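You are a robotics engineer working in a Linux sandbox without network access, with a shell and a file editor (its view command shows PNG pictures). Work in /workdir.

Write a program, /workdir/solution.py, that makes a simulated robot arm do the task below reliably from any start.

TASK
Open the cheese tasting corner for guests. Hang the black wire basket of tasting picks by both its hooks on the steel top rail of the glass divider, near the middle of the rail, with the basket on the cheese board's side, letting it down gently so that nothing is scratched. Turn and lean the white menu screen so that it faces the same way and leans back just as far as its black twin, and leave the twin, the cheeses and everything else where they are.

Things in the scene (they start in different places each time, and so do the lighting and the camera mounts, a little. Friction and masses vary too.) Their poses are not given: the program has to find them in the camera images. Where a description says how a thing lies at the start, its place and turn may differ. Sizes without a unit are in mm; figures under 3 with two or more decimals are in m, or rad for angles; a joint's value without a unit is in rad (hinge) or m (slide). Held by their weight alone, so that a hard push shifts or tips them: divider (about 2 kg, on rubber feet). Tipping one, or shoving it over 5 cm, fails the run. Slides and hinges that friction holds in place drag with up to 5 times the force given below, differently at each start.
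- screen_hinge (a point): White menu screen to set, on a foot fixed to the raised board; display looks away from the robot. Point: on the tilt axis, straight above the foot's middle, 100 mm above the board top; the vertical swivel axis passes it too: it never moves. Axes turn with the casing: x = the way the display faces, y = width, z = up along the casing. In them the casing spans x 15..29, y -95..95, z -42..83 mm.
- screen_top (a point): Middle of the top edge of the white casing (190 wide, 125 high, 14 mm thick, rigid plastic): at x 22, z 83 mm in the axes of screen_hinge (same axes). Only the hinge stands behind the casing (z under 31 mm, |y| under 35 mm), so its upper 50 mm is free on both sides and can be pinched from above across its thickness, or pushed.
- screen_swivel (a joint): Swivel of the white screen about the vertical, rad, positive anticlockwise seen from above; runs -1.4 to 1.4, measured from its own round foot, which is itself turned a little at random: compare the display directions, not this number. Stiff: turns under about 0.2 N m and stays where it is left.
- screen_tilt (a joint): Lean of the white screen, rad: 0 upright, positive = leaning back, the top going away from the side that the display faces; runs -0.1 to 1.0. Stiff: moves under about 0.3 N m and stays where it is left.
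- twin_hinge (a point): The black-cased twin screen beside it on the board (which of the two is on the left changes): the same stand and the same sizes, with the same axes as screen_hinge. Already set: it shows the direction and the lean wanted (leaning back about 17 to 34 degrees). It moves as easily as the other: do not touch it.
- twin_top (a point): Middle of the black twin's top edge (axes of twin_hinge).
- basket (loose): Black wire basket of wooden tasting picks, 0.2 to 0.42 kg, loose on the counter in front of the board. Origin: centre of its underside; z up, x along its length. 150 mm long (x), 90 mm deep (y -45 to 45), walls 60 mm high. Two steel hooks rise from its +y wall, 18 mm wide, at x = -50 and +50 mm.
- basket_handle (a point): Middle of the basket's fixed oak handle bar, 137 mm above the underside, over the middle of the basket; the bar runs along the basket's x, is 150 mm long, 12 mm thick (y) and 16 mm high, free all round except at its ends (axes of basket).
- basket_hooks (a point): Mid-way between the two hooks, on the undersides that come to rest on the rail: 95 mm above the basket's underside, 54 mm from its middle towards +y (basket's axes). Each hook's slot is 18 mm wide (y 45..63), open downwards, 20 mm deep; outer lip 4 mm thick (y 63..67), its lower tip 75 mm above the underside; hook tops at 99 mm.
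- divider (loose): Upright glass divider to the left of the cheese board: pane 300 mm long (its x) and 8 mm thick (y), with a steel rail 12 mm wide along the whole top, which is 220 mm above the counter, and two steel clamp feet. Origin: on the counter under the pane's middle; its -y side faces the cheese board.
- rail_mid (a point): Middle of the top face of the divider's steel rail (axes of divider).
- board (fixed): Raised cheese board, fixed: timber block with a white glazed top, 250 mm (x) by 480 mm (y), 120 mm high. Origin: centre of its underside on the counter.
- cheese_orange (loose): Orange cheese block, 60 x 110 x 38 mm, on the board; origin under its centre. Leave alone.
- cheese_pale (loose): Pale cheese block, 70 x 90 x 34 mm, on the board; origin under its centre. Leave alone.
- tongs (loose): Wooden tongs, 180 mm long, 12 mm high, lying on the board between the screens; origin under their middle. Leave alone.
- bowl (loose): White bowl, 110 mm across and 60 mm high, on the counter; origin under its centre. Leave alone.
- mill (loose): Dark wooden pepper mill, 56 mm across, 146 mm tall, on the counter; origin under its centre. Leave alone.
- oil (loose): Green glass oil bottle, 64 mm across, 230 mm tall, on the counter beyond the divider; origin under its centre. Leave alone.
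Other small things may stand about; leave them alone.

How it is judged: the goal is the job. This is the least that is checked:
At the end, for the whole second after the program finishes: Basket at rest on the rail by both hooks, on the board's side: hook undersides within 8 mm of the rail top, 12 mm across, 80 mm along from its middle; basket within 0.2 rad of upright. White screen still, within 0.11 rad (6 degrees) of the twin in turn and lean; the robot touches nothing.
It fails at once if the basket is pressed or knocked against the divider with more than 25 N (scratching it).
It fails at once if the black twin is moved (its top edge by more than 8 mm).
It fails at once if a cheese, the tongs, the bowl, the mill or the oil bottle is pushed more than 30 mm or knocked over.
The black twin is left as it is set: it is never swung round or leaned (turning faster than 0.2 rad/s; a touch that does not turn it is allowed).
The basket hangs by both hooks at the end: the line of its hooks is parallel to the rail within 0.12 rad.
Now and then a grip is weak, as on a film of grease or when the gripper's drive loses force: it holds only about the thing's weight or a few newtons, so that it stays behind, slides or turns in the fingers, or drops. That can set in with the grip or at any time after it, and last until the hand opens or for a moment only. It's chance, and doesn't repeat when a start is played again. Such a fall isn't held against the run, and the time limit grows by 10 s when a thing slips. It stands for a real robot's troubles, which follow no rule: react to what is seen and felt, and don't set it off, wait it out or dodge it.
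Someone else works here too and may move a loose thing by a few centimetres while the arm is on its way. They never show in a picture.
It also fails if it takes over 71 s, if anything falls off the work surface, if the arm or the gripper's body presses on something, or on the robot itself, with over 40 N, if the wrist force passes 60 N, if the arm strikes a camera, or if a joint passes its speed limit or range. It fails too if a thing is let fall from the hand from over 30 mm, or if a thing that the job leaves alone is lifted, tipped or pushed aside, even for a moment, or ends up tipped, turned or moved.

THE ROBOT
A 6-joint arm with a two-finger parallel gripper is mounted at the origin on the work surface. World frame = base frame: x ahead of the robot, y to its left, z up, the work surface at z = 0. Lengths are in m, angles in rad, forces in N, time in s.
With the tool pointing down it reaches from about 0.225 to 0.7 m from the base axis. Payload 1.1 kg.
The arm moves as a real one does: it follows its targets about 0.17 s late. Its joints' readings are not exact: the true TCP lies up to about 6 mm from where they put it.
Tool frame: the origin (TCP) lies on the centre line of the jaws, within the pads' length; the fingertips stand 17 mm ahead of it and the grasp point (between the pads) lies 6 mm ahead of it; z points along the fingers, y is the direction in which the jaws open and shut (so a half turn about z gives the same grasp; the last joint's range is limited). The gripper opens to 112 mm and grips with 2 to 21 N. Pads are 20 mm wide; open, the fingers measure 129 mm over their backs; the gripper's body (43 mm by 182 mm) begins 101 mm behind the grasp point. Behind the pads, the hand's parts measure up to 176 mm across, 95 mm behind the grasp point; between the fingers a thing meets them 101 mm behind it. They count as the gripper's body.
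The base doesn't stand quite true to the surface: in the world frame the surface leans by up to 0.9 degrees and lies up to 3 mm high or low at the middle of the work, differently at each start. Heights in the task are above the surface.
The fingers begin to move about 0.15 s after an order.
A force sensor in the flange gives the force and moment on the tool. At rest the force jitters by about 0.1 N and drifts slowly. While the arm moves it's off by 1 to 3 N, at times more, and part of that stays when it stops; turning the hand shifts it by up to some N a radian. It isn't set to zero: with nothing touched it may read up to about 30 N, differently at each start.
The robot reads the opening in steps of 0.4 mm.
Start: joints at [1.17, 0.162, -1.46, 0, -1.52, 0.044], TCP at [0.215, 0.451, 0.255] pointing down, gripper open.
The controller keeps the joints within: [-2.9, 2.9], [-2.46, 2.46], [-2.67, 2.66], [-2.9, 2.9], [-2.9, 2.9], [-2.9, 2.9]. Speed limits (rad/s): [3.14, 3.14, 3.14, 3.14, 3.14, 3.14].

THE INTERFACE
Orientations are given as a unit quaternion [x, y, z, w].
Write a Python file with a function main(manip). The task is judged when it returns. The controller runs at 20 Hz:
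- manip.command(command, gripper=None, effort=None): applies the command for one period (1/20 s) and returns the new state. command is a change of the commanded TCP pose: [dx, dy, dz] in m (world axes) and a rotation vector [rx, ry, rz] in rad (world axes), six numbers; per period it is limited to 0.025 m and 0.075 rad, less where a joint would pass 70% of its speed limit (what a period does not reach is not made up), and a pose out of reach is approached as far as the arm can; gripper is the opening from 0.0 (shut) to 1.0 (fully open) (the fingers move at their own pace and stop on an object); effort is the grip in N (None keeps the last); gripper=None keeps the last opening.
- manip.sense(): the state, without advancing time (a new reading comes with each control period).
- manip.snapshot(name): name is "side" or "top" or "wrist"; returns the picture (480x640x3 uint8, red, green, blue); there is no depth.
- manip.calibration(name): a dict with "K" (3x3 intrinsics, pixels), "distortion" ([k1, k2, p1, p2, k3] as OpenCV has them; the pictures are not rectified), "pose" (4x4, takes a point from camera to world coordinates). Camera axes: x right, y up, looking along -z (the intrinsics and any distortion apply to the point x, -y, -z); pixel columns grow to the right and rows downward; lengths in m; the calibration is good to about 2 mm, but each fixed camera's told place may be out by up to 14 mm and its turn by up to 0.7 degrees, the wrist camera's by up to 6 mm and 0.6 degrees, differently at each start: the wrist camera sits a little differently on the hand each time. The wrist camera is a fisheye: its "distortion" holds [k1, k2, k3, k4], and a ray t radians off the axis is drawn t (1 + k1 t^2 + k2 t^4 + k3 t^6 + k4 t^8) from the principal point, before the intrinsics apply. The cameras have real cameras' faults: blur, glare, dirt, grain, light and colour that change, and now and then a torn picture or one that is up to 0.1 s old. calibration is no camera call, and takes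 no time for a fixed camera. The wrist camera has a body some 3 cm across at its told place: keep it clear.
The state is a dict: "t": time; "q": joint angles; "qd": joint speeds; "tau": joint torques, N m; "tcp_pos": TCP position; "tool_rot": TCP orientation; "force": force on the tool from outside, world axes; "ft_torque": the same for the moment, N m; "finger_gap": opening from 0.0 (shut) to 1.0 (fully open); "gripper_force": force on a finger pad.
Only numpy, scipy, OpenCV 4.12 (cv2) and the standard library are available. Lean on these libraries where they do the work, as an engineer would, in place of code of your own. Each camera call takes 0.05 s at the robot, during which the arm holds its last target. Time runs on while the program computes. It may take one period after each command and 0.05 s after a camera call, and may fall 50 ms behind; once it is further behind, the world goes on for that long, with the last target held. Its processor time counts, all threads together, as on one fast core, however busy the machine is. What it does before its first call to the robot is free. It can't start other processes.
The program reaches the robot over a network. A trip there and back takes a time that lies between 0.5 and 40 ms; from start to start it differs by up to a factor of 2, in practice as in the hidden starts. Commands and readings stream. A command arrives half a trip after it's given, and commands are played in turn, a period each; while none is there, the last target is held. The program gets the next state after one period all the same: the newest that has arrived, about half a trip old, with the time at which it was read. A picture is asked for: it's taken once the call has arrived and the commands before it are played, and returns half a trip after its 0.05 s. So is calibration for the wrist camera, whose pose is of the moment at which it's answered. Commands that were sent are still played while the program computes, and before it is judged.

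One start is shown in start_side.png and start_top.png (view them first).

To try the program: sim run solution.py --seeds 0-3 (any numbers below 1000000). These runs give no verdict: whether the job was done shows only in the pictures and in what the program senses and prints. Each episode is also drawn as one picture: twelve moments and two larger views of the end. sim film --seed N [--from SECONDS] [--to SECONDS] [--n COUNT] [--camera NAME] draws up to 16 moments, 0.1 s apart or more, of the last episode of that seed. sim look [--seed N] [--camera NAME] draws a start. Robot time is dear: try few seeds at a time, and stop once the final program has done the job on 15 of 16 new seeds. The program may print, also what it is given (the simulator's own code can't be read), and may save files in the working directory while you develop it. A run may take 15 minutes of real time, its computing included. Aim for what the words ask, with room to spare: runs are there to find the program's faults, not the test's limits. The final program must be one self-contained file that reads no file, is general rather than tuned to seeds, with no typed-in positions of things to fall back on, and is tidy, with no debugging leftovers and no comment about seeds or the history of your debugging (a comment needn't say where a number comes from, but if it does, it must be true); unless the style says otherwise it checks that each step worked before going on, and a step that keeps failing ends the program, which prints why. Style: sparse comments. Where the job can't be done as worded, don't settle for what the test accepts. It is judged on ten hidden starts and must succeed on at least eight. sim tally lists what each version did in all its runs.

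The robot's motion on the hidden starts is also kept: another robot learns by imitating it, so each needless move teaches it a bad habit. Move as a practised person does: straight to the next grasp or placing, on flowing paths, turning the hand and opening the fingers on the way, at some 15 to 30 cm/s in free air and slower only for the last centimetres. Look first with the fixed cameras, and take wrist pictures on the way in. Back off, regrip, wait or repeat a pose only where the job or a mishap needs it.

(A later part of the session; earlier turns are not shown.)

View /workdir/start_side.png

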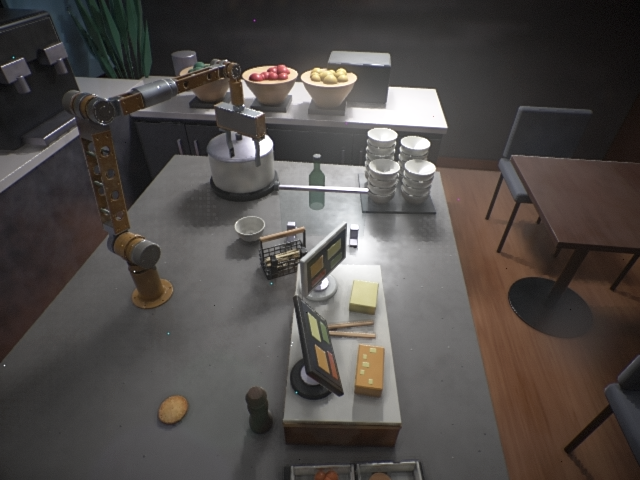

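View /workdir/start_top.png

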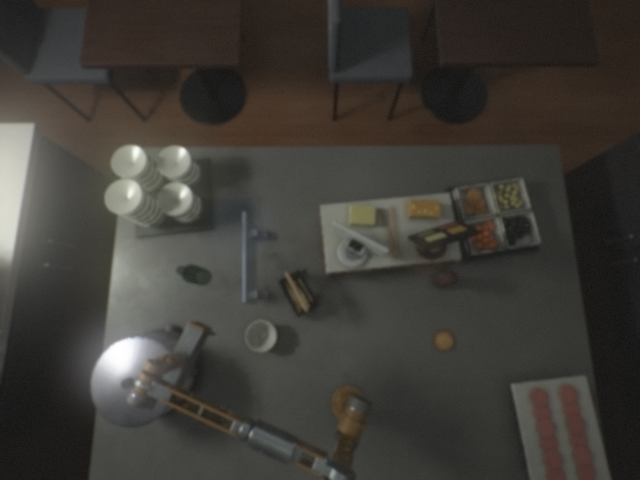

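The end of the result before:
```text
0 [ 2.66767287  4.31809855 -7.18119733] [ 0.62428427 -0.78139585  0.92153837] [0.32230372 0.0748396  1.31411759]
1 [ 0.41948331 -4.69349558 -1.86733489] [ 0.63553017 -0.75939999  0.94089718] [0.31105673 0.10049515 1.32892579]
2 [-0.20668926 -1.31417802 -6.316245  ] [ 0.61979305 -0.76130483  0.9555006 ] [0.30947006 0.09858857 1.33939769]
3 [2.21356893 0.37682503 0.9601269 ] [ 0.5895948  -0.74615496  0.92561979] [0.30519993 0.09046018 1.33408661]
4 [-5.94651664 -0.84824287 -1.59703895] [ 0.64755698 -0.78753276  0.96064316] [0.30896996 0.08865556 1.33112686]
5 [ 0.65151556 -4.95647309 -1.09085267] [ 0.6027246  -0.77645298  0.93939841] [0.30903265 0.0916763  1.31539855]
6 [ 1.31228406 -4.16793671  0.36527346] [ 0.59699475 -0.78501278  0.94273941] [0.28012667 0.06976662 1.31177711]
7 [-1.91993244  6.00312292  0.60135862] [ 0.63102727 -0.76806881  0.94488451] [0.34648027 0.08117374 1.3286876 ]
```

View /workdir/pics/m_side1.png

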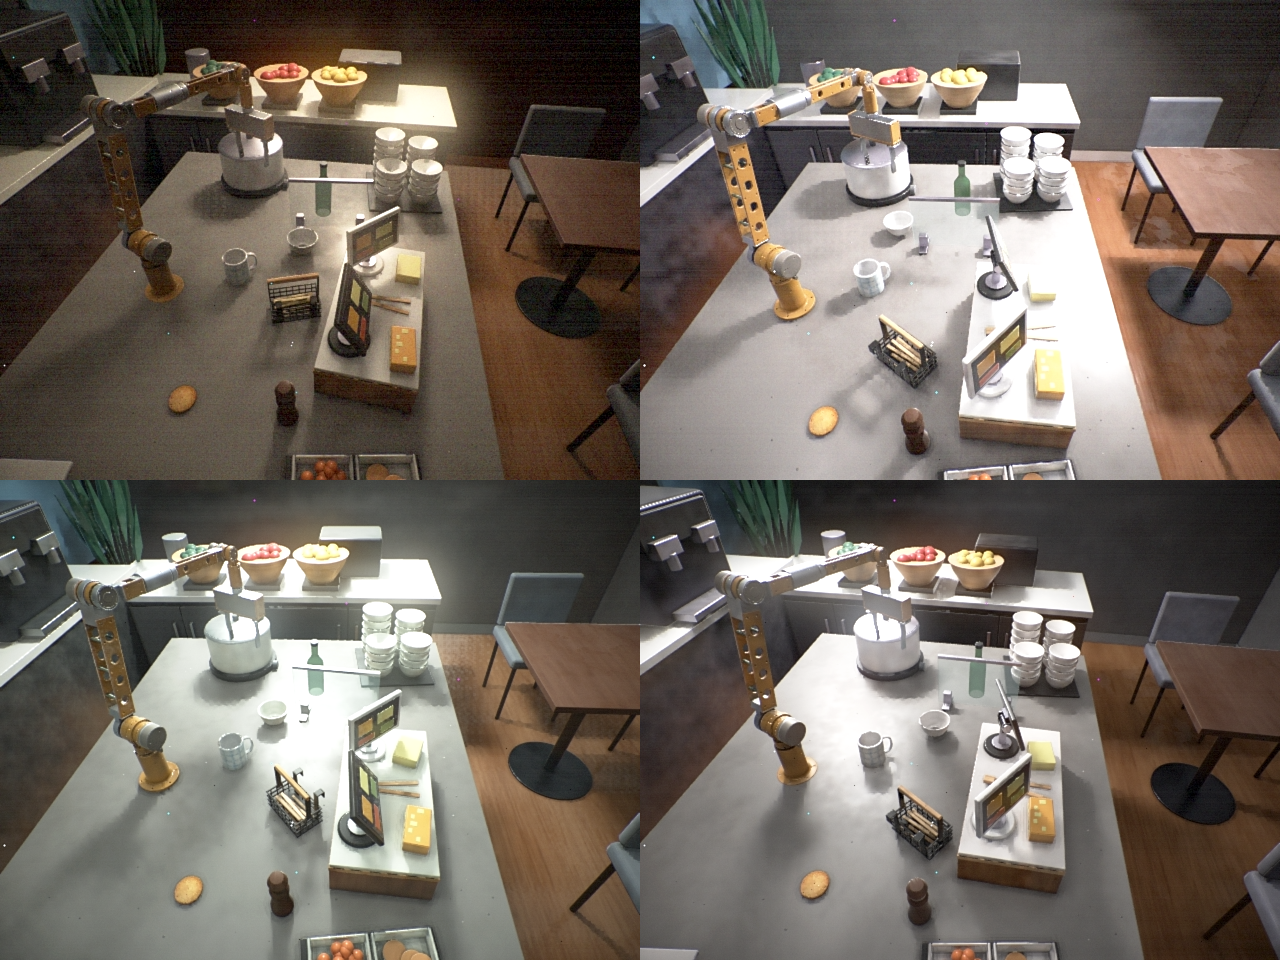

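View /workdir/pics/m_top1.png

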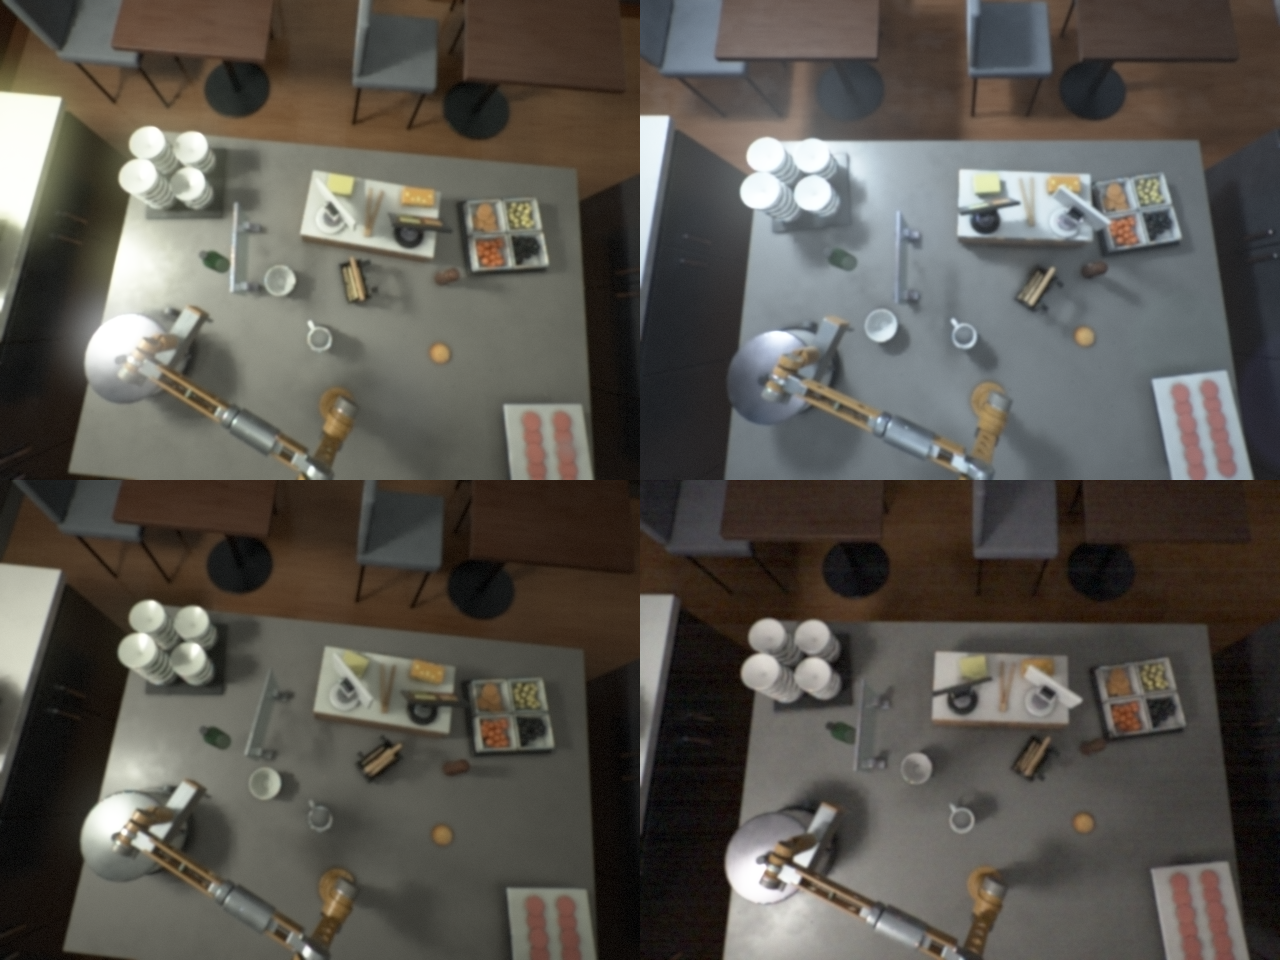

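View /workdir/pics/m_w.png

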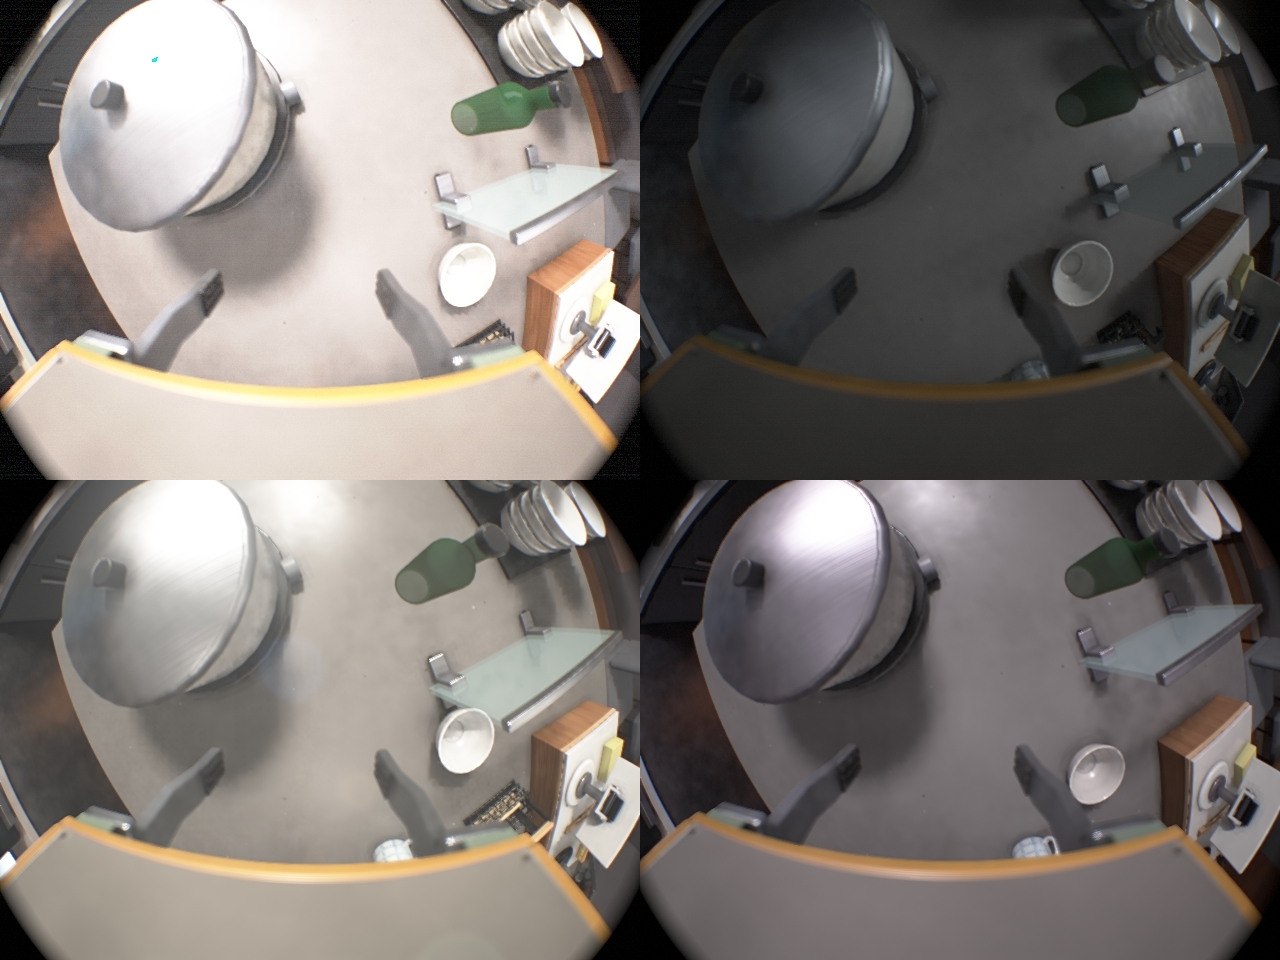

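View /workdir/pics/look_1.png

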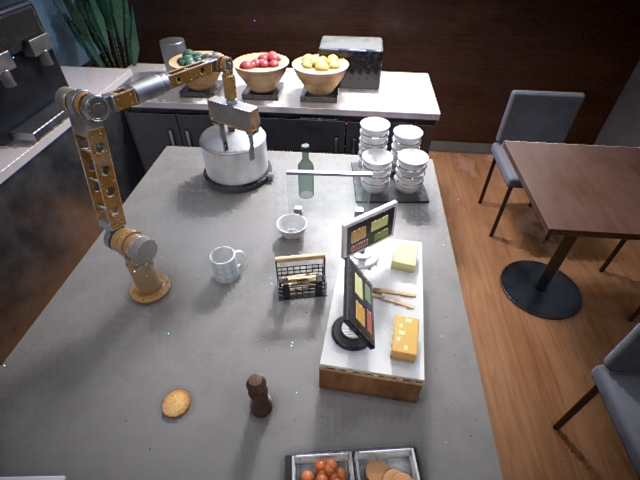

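```bash
cd /workdir; cat > scout.py <<'E'
import numpy as np, cv2, pickle, time
from scipy.spatial.transform import Rotation as Rot
def down(y): return Rot.from_euler('z',y)*Rot.from_euler('x',np.pi)
def main(manip):
    s=manip.sense(); log=[]; pics=[]
    P=[s['tcp_pos'].copy(),Rot.from_quat(s['tool_rot'])]
    def snap(n,tag):
        a=manip.sense(); im=manip.snapshot(n); b=manip.sense()
        c=manip.calibration(n) if tag=='still' else None
        pics.append(dict(n=n,im=im,a=a,b=b,c=c,tag=tag,e=manip.sense()))
    def step(p,r,g=None):
        s=manip.command(np.r_[p-P[0],(r*P[1].inv()).as_rotvec()],g); P[:]=p,r
        log.append((s,p,r.as_quat()))
    def go(p,yaw,T,g=None,every=0):
        p0,r0=P; p=np.array(p); rv=(down(yaw)*r0.inv()).as_rotvec(); n=int(T*20)
        for i in range(1,n+1):
            u=i/n; u=u*u*(3-2*u); step(p0+u*(p-p0),Rot.from_rotvec(rv*u)*r0,g)
            if every and i%every==0: snap('wrist','move')
        for i in range(10): step(*P)
        snap('wrist','still')
    for n in ('side','top','wrist'): snap(n,'still')
    go([.27,.38,.34],1.0,.8)
    go([.45,.13,.37],0.6,1.8,.5,6)
    go([.56,.06,.37],0.6,1,.5)
    go([.52,-.05,.37],1.57,1.5,.2)
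    go([.38,-.1,.30],0.8,1.5,.5)
    go([.36,-.12,.21],0.8,1.,.5)
    go([.36,0,.34],1.8,1.5,.11)
    go([.50,.32,.32],3.1,2,.11,6)
    pickle.dump((log,pics),open('d/s_%d.pkl'%int(time.time()*1000),'wb'))
E
sim run scout.py --seeds 3; python3 - <<'E'
import pickle,glob,cv2,numpy as np
np.set_printoptions(precision=4,suppress=True,linewidth=160)
log,pics=pickle.load(open(sorted(glob.glob('d/s_*'))[-1],'rb'))
from scipy.spatial.transform import Rotation as Rot
for p in pics:
    print(p['n'],p['tag'],p['a']['t'],p['b']['t'],p['e']['t'])
    if p['n']=='wrist' and p['c']:
        T=np.eye(4);T[:3,:3]=Rot.from_quat(p['e']['tool_rot']).as_matrix();T[:3,3]=p['e']['tcp_pos']
        H=np.linalg.inv(T)@p['c']['pose'];print('   ',H[:3,3],Rot.from_matrix(H[:3,:3]).as_rotvec(),p['e']['q'],p['e']['force'])
for s,p,q in log[:80]: print(round(s['t'],3),p,(s['tcp_pos']-p)*1000,s['force'])
ims=[p['im'][...,::-1] for p in pics if p['n']=='wrist' and p['tag']=='still'][1:]
for k in range(2): cv2.imwrite(f'pics/sc{k}.png',cv2.resize(np.vstack([np.hstack(ims[4*k:4*k+2]),np.hstack(ims[4*k+2:4*k+4])]),None,fx=1.4,fy=1.4,interpolation=cv2.INTER_CUBIC))
E
```

View /workdir/pics/sc0.png

View /workdir/pics/sc1.png

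```text
seed 3: ran (18.4 s)
  peaks (forces smoothed over 0.04 s; joint_speed as a share of its limit): {'wrist_N': 1.83, 'joint_speed': 0.37}; upsets: ['basket was moved 25 mm at 10.7 s']
seed 3 drawn, picture: /workdir/pics/film_9_3.png
1 run
side still 0.0 0.0667 0.0667
top still 0.0667 0.1417 0.1417
wrist still 0.1417 0.2083 0.2333
    [ 0.073   0.0143 -0.1557] [2.0861 2.0843 0.2664] [ 1.1673  0.1615 -1.4665  0.0028 -1.5203  0.0447] [1.8094 0.2258 0.6163]
wrist still 1.5333 1.6083 1.6333
    [ 0.073   0.0143 -0.1557] [2.0861 2.0843 0.2664] [ 1.0035  0.0828 -1.3477 -0.0025 -1.7057 -0.0001] [ 2.043  -0.2626 -0.0986]
wrist move 1.9333 2.0167 2.0167
wrist move 2.3167 2.4 2.4
wrist move 2.7 2.775 2.775
wrist move 3.075 3.15 3.15
wrist move 3.45 3.525 3.525
wrist move 3.825 3.9083 3.9083
wrist still 4.4083 4.4917 4.5083
    [ 0.073   0.0143 -0.1557] [2.0861 2.0843 0.2664] [ 0.3328  0.0998 -1.259  -0.0007 -1.7754 -0.2711] [ 1.7636 -0.8978  1.1416]
wrist still 6.0083 6.0833 6.1083
    [ 0.073   0.0143 -0.1557] [2.0861 2.0843 0.2664] [ 0.1479  0.3697 -0.9323  0.0006 -1.8319 -0.4547] [ 2.8037 -0.334   0.3546]
wrist still 8.1083 8.1917 8.2167
    [ 0.073   0.0143 -0.1557] [2.0861 2.0843 0.2664] [-0.0526  0.2515 -1.0828  0.007  -1.805  -1.6257] [ 1.5439  0.2073 -0.2789]
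wrist still 10.2167 10.2917 10.3167
    [ 0.073   0.0143 -0.1557] [2.0861 2.0843 0.2664] [-0.1975 -0.1233 -1.6406  0.0044 -1.6188 -1.0017] [ 2.2438 -0.913  -0.2011]
wrist still 11.8167 11.8917 11.9167
    [ 0.073   0.0143 -0.1557] [2.0861 2.0843 0.2664] [-0.2613 -0.1478 -1.8678  0.0043 -1.416  -1.0659] [ 2.5477 -0.3363 -0.1691]
wrist still 13.9167 14.0 14.025
    [ 0.073   0.0143 -0.1557] [2.0861 2.0843 0.2664] [ 0.0608 -0.1933 -1.6092  0.0071 -1.7245 -1.7422] [0.7871 0.222  0.3759]
wrist move 14.325 14.4 14.4
wrist move 14.7 14.775 14.775
wrist move 15.075 15.15 15.15
wrist move 15.45 15.5333 15.5333
wrist move 15.8333 15.9167 15.9167
wrist move 16.2167 16.2917 16.2917
wrist still 16.9917 17.0667 17.0917
    [ 0.073   0.0143 -0.1557] [2.0861 2.0843 0.2664] [ 0.6032  0.443  -0.9496  0.0059 -1.7525 -2.4969] [-0.1406 -0.3364  0.6725]
0.283 [0.2152 0.4484 0.2534] [-0.6183  0.7497 -0.9714] [1.6217 0.2261 0.7469]
0.333 [0.217  0.4462 0.2562] [-2.3579  2.9036 -3.7418] [1.9525 0.3391 1.1614]
0.383 [0.2197 0.4428 0.2605] [-5.1846  6.0604 -7.8782] [1.8945 0.8674 0.3234]
0.433 [0.2233 0.4384 0.2661] [ -8.6029   9.5597 -12.7187] [ 1.7232  0.4944 -0.3821]
0.483 [0.2275 0.4331 0.2728] [-12.232   13.5252 -17.1821] [ 2.6107 -0.6249  0.1341]
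0.533 [0.2321 0.4273 0.2802] [-15.9576  17.6937 -20.7039] [ 1.0975  0.0132 -0.1168]
0.583 [0.2371 0.4211 0.2881] [-17.4759  20.604  -23.314 ] [ 1.5557  0.914  -0.1287]
0.633 [0.2423 0.4146 0.2962] [-18.4721  22.876  -25.1516] [1.9452 0.4541 0.6015]
0.683 [0.2475 0.4081 0.3044] [-19.0178  24.4404 -26.1974] [ 2.2624 -0.1346  0.0576]
0.733 [0.2525 0.4019 0.3123] [-18.9055  25.1563 -26.4308] [ 2.1592  0.3486 -0.619 ]
0.783 [0.2572 0.396  0.3197] [-18.3376  25.0734 -25.8899] [ 1.5619  0.4317 -0.744 ]
0.833 [0.2613 0.3908 0.3263] [-17.1359  24.0849 -24.5741] [ 1.8591  1.355  -0.3939]
0.883 [0.2649 0.3864 0.3319] [-15.0864  22.0994 -22.3661] [2.2023 0.6163 0.1715]
0.933 [0.2676 0.383  0.3362] [-12.0183  18.973  -19.2233] [ 2.2778 -0.1456  0.2314]
0.983 [0.2694 0.3808 0.339 ] [ -9.4294  15.3846 -15.1244] [2.6126 0.0018 0.0654]
1.033 [0.27 0.38 0.34] [ -6.8451  10.9777 -10.1056] [ 2.5734 -0.3046 -0.8814]
1.083 [0.27 0.38 0.34] [-4.3205  6.9088 -5.2857] [ 1.8023 -0.7901 -0.5005]
1.133 [0.27 0.38 0.34] [-2.1469  4.6575 -1.7851] [3.3546 0.0511 0.1818]
1.183 [0.27 0.38 0.34] [-0.9148  3.1904  0.3319] [ 1.9847 -1.0721  0.012 ]
1.233 [0.27 0.38 0.34] [-0.2543  2.3989  1.4359] [ 2.177  -0.4291  0.3633]
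1.283 [0.27 0.38 0.34] [0.0424 2.0275 1.96  ] [ 2.4589 -0.0866 -0.0357]
1.333 [0.27 0.38 0.34] [0.1537 1.8966 2.2145] [ 2.3161  0.0645 -0.1618]
1.383 [0.27 0.38 0.34] [0.1644 1.885  2.3808] [ 2.5327 -0.1128  0.2024]
1.433 [0.27 0.38 0.34] [0.1895 1.9201 2.4892] [2.5281 0.1407 0.2928]
1.483 [0.27 0.38 0.34] [0.2079 1.9653 2.5785] [ 2.7934 -0.1189 -0.1443]
1.533 [0.27 0.38 0.34] [0.233  1.9864 2.6404] [ 2.5754 -0.3607  0.2184]
1.683 [0.2704 0.3794 0.3401] [-0.1418  2.6081  2.6911] [ 2.4577 -0.0387 -0.2366]
1.733 [0.2716 0.3778 0.3403] [-1.337   4.2835  2.5127] [ 1.9406 -0.2651  0.1515]
1.783 [0.2735 0.3751 0.3406] [-3.1744  6.8847  2.3047] [ 1.9789 -0.1859 -0.0587]
1.833 [0.2762 0.3714 0.341 ] [-5.3878 10.2092  2.1996] [ 1.9109 -0.645  -0.2097]
1.883 [0.2795 0.3669 0.3416] [-7.9161 14.1849  2.292 ] [ 2.1292 -0.0632 -1.2208]
1.933 [0.2833 0.3615 0.3422] [-10.7358  18.716    2.6461] [ 2.1644 -0.4765 -0.1123]
2.067 [0.2878 0.3553 0.343 ] [-7.4159 15.2818  3.5239] [ 1.4524 -0.3892  0.4974]
2.117 [0.2927 0.3484 0.3438] [-9.7885 17.0314  2.7143] [ 2.4151 -3.0083  0.7861]
2.167 [0.2981 0.3409 0.3447] [-13.3975  22.3033   1.763 ] [1.0677 0.1187 0.3111]
2.217 [0.304  0.3328 0.3457] [-16.9853  27.9622   0.9809] [0.7026 1.8286 0.1834]
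2.267 [0.3101 0.3242 0.3467] [-18.7758  31.0978   0.4256] [ 3.0626 -0.3909  0.4899]
2.317 [0.3167 0.3152 0.3478] [-20.6576  33.0919  -0.0143] [ 2.8561 -0.6466 -0.3473]
2.45 [0.3235 0.3057 0.3489] [-12.4135  21.8584   1.2941] [ 2.2247 -0.4446  0.049 ]
2.5 [0.3305 0.296  0.3501] [-15.6825  25.0233   0.7919] [ 3.688  -1.4588  0.6646]
2.55 [0.3377 0.286  0.3513] [-20.9718  31.5415  -0.0886] [ 1.6887 -0.2436  0.5282]
2.6 [0.3451 0.2757 0.3525] [-23.9585  36.6908  -0.6217] [ 2.1336  0.8688 -0.4355]
2.65 [0.3525 0.2654 0.3538] [-24.4294  39.4788  -0.8766] [ 3.2497  0.3406 -1.2638]
2.7 [0.36  0.255 0.355] [-25.7888  41.1313  -1.0817] [ 2.4116  0.2753 -1.2422]
2.825 [0.3675 0.2446 0.3562] [-16.0255  26.9088  -0.6852] [2.1541 0.767  0.6668]
2.875 [0.3749 0.2343 0.3575] [-18.3846  29.3136  -1.5609] [ 3.3469 -2.8177  0.6586]
2.925 [0.3823 0.224  0.3587] [-23.1319  34.6268  -2.7122] [ 2.197  -0.5195 -1.049 ]
2.975 [0.3895 0.214  0.3599] [-25.6495  37.8142  -2.9688] [ 2.092  -0.1718 -0.7093]
3.025 [0.3965 0.2043 0.3611] [-25.9357  38.5335  -2.511 ] [ 2.3586 -0.8266  0.1885]
3.075 [0.4033 0.1948 0.3622] [-26.099   38.7154  -1.9448] [ 1.22   -1.2667  0.6305]
3.2 [0.4099 0.1858 0.3633] [-15.6841  24.0637  -0.0012] [ 3.1872 -0.0903  0.5121]
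3.25 [0.416  0.1772 0.3643] [-17.0866  25.2225  -0.1956] [ 3.5238 -2.725  -0.3849]
3.3 [0.4219 0.1691 0.3653] [-20.2732  29.1101  -0.5151] [ 2.7104 -0.8753 -0.1994]
3.35 [0.4273 0.1616 0.3662] [-22.1245  30.8838  -0.5792] [ 2.0262  0.2906 -0.5976]
3.4 [0.4322 0.1547 0.367 ] [-21.9269  29.5826  -0.4756] [ 1.5471 -1.6283  0.0281]
3.45 [0.4367 0.1485 0.3678] [-20.6292  27.8673  -0.3229] [ 2.2636 -0.3189 -0.0476]
3.575 [0.4405 0.1431 0.3684] [-10.587   15.816    0.9736] [ 1.8771 -0.6702  0.5149]
3.625 [0.4438 0.1386 0.369 ] [-10.839   16.2514   0.9615] [ 2.2146 -1.79   -0.9281]
3.675 [0.4465 0.1349 0.3694] [-11.1741  15.9244   1.1471] [ 1.6804 -0.7914 -0.6677]
3.725 [0.4484 0.1322 0.3697] [-10.6336  14.5836   1.4053] [3.1294 0.6433 0.5674]
3.775 [0.4496 0.1306 0.3699] [-9.0674 12.3249  1.6949] [ 2.4837 -1.6877  0.3728]
3.825 [0.45 0.13 0.37] [-6.5602  9.6342  2.0275] [ 2.8935 -0.881  -0.2559]
3.958 [0.45 0.13 0.37] [-0.3939  4.4885  2.6333] [ 2.8981 -0.1532  0.314 ]
4.008 [0.45 0.13 0.37] [0.0212 3.4889 2.7363] [ 3.0684 -0.9698  0.3057]
4.058 [0.45 0.13 0.37] [0.3682 2.9846 2.8289] [ 2.4073 -0.9568  0.435 ]
4.108 [0.45 0.13 0.37] [0.5525 2.7291 2.8881] [ 2.0903 -0.8709  0.8103]
4.158 [0.45 0.13 0.37] [0.6011 2.5888 2.9344] [ 2.2    -1.0916  0.5526]
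4.208 [0.45 0.13 0.37] [0.6048 2.5098 2.9586] [ 2.0615 -0.6561  0.5817]
4.258 [0.45 0.13 0.37] [0.5874 2.4679 2.9811] [ 2.3083 -0.5183  0.5901]
4.308 [0.45 0.13 0.37] [0.5707 2.4336 2.9919] [ 2.2576 -0.9267  0.5127]
4.358 [0.45 0.13 0.37] [0.5537 2.4038 2.997 ] [ 2.2015 -1.0684  0.6205]
4.408 [0.45 0.13 0.37] [0.539  2.3747 2.9988] [ 1.8005 -0.6317  0.4367]
4.558 [0.4508 0.1295 0.37  ] [-0.2824  2.7904  3.0041] [ 1.6893 -0.7242  0.4721]
4.608 [0.4531 0.128  0.37  ] [-2.5483  4.1991  3.0172] [ 1.9178 -0.7809  0.9633]
4.658 [0.4567 0.1257 0.37  ] [-6.0375  6.3696  3.0655] [ 1.6651 -0.3274  0.6728]
4.708 [0.4614 0.1227 0.37  ] [-10.7251   9.1726   3.1403] [ 1.9264 -0.0915  0.1242]
4.758 [0.4672 0.1191 0.37  ] [-15.8008  12.719    3.1889] [ 1.0874 -0.1574 -0.6484]
4.808 [0.4738 0.1149 0.37  ] [-19.2474  15.487    3.2697] [2.4334 0.3877 0.2451]
4.858 [0.481  0.1103 0.37  ] [-22.1985  17.3619   3.2706] [ 2.1995 -0.3306 -0.1136]
4.908 [0.4887 0.1054 0.37  ] [-24.5418  19.0238   3.2429] [ 1.7932  0.1134 -0.6846]
```

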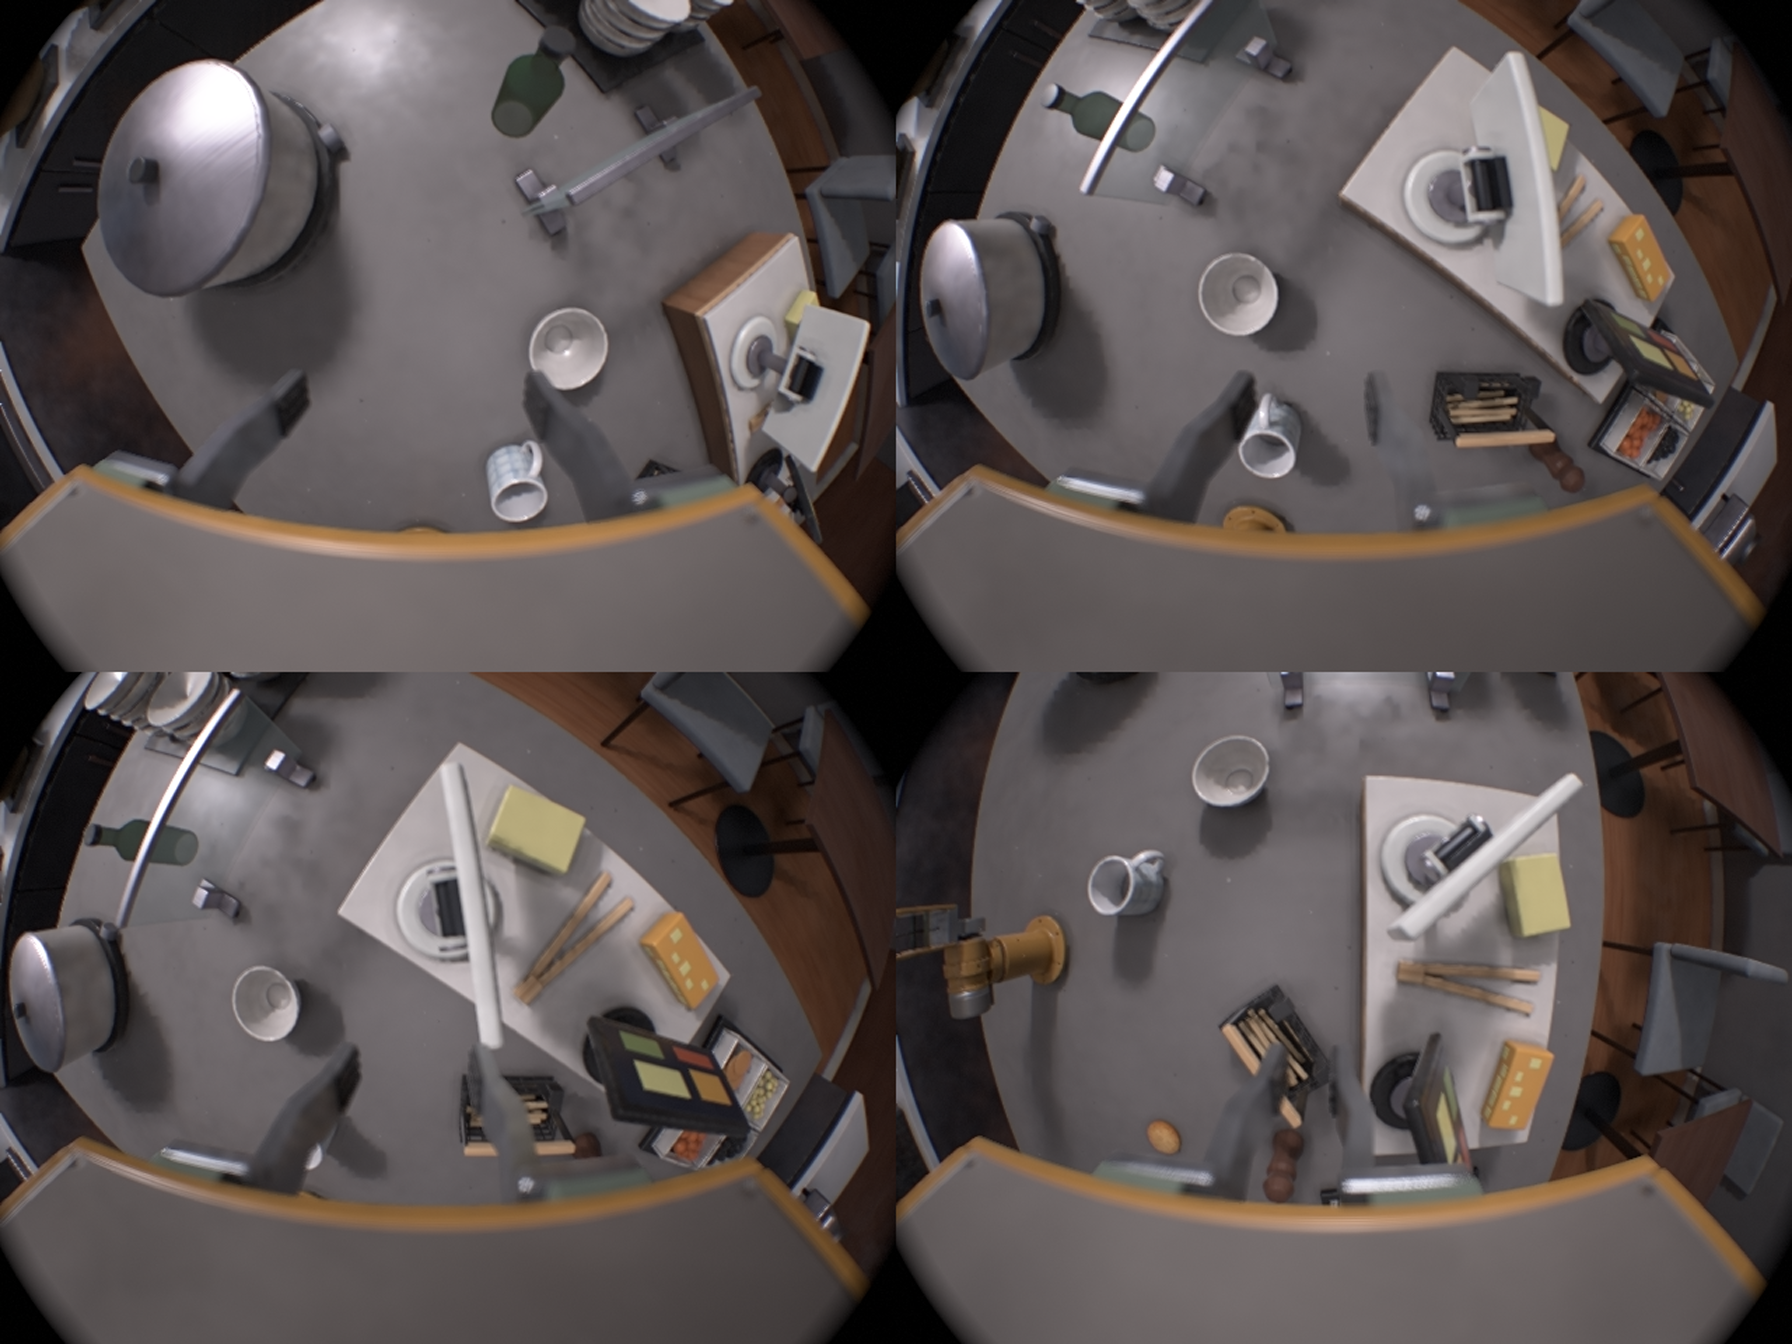

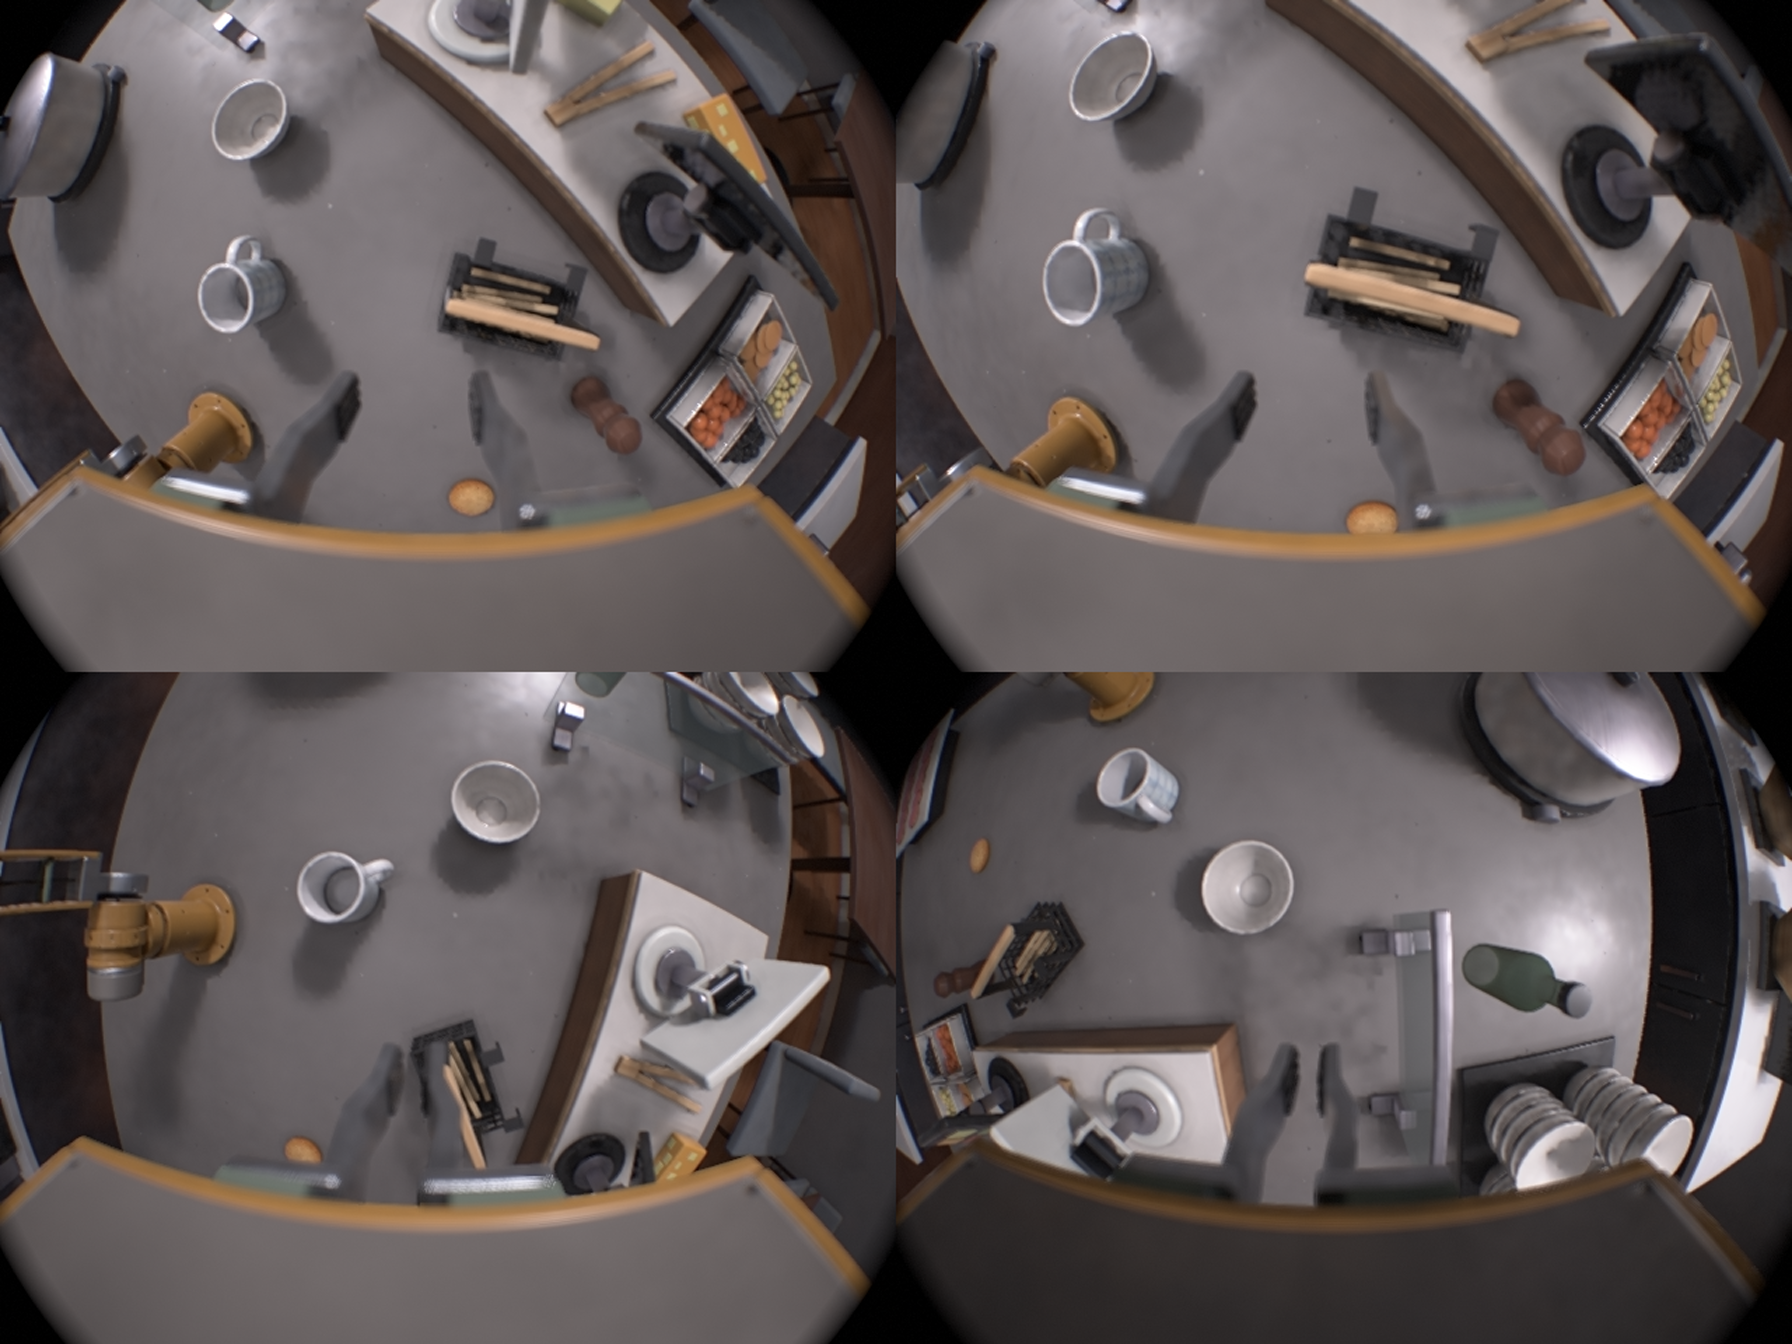

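```bash
cd /workdir; python3 - <<'E'
import pickle,glob,cv2,numpy as np
from scipy.spatial.transform import Rotation as Rot
np.set_printoptions(precision=2,suppress=True,linewidth=160)
log,pics=pickle.load(open(sorted(glob.glob('d/s_*'))[-1],'rb'))
st=[p for p in pics if p['n']=='wrist' and p['tag']=='still']
for p in st[1:]:
    s,c,q=[l for l in log if l[0]['t']<=p['a']['t']+1e-6][-1]
    print((s['tcp_pos']-c)*1e3,(Rot.from_quat(s['tool_rot'])*Rot.from_quat(q).inv()).as_rotvec()*1e3,s['finger_gap'])
def cr(im,x,y,w=160):
    c=im[y:y+w,x:x+w,::-1]; c=(255*(c/255)**.7).astype(np.uint8); return cv2.resize(c,(560,560),interpolation=cv2.INTER_CUBIC)
mv=[p for p in pics if p['tag']=='move']
t=[cr(st[2]['im'],310,30,200),cr(st[3]['im'],390,220),cr(st[6]['im'],280,110,180),cr(st[8]['im'],280,160,200),cr(st[7]['im'],270,220),cr(st[0]['im'],430,100,200),cr(pics[0]['im'],240,160,240),cr(mv[3]['im'],240,60,380),cr(mv[8]['im'],140,30,380)]
cv2.imwrite('pics/z.png',np.vstack([np.hstack(t[i:i+3]) for i in (0,3,6)]))
E
```

View /workdir/pics/z.png

```text
[0.23 1.99 2.64] [ 3.04 -4.85  3.14] 1.0010752688172042
[0.54 2.37 3.  ] [ 1.82 -7.33  3.8 ] 0.49878136200716844
[0.66 1.37 3.2 ] [ 1.71 -7.85  2.52] 0.49878136200716844
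[0.76 2.52 3.  ] [ 6.69 -2.59  4.39] 0.20021505376344084
[0.57 2.88 3.03] [ 3.3  -6.    4.49] 0.49878136200716844
[0.56 2.18 3.21] [ 2.58 -6.59  3.94] 0.49878136200716844
[0.4  2.08 2.84] [ 7.1  -0.86  4.11] 0.10888888888888888
[1.44 0.63 3.15] [3.11 6.31 0.7 ] 0.10888888888888888
```

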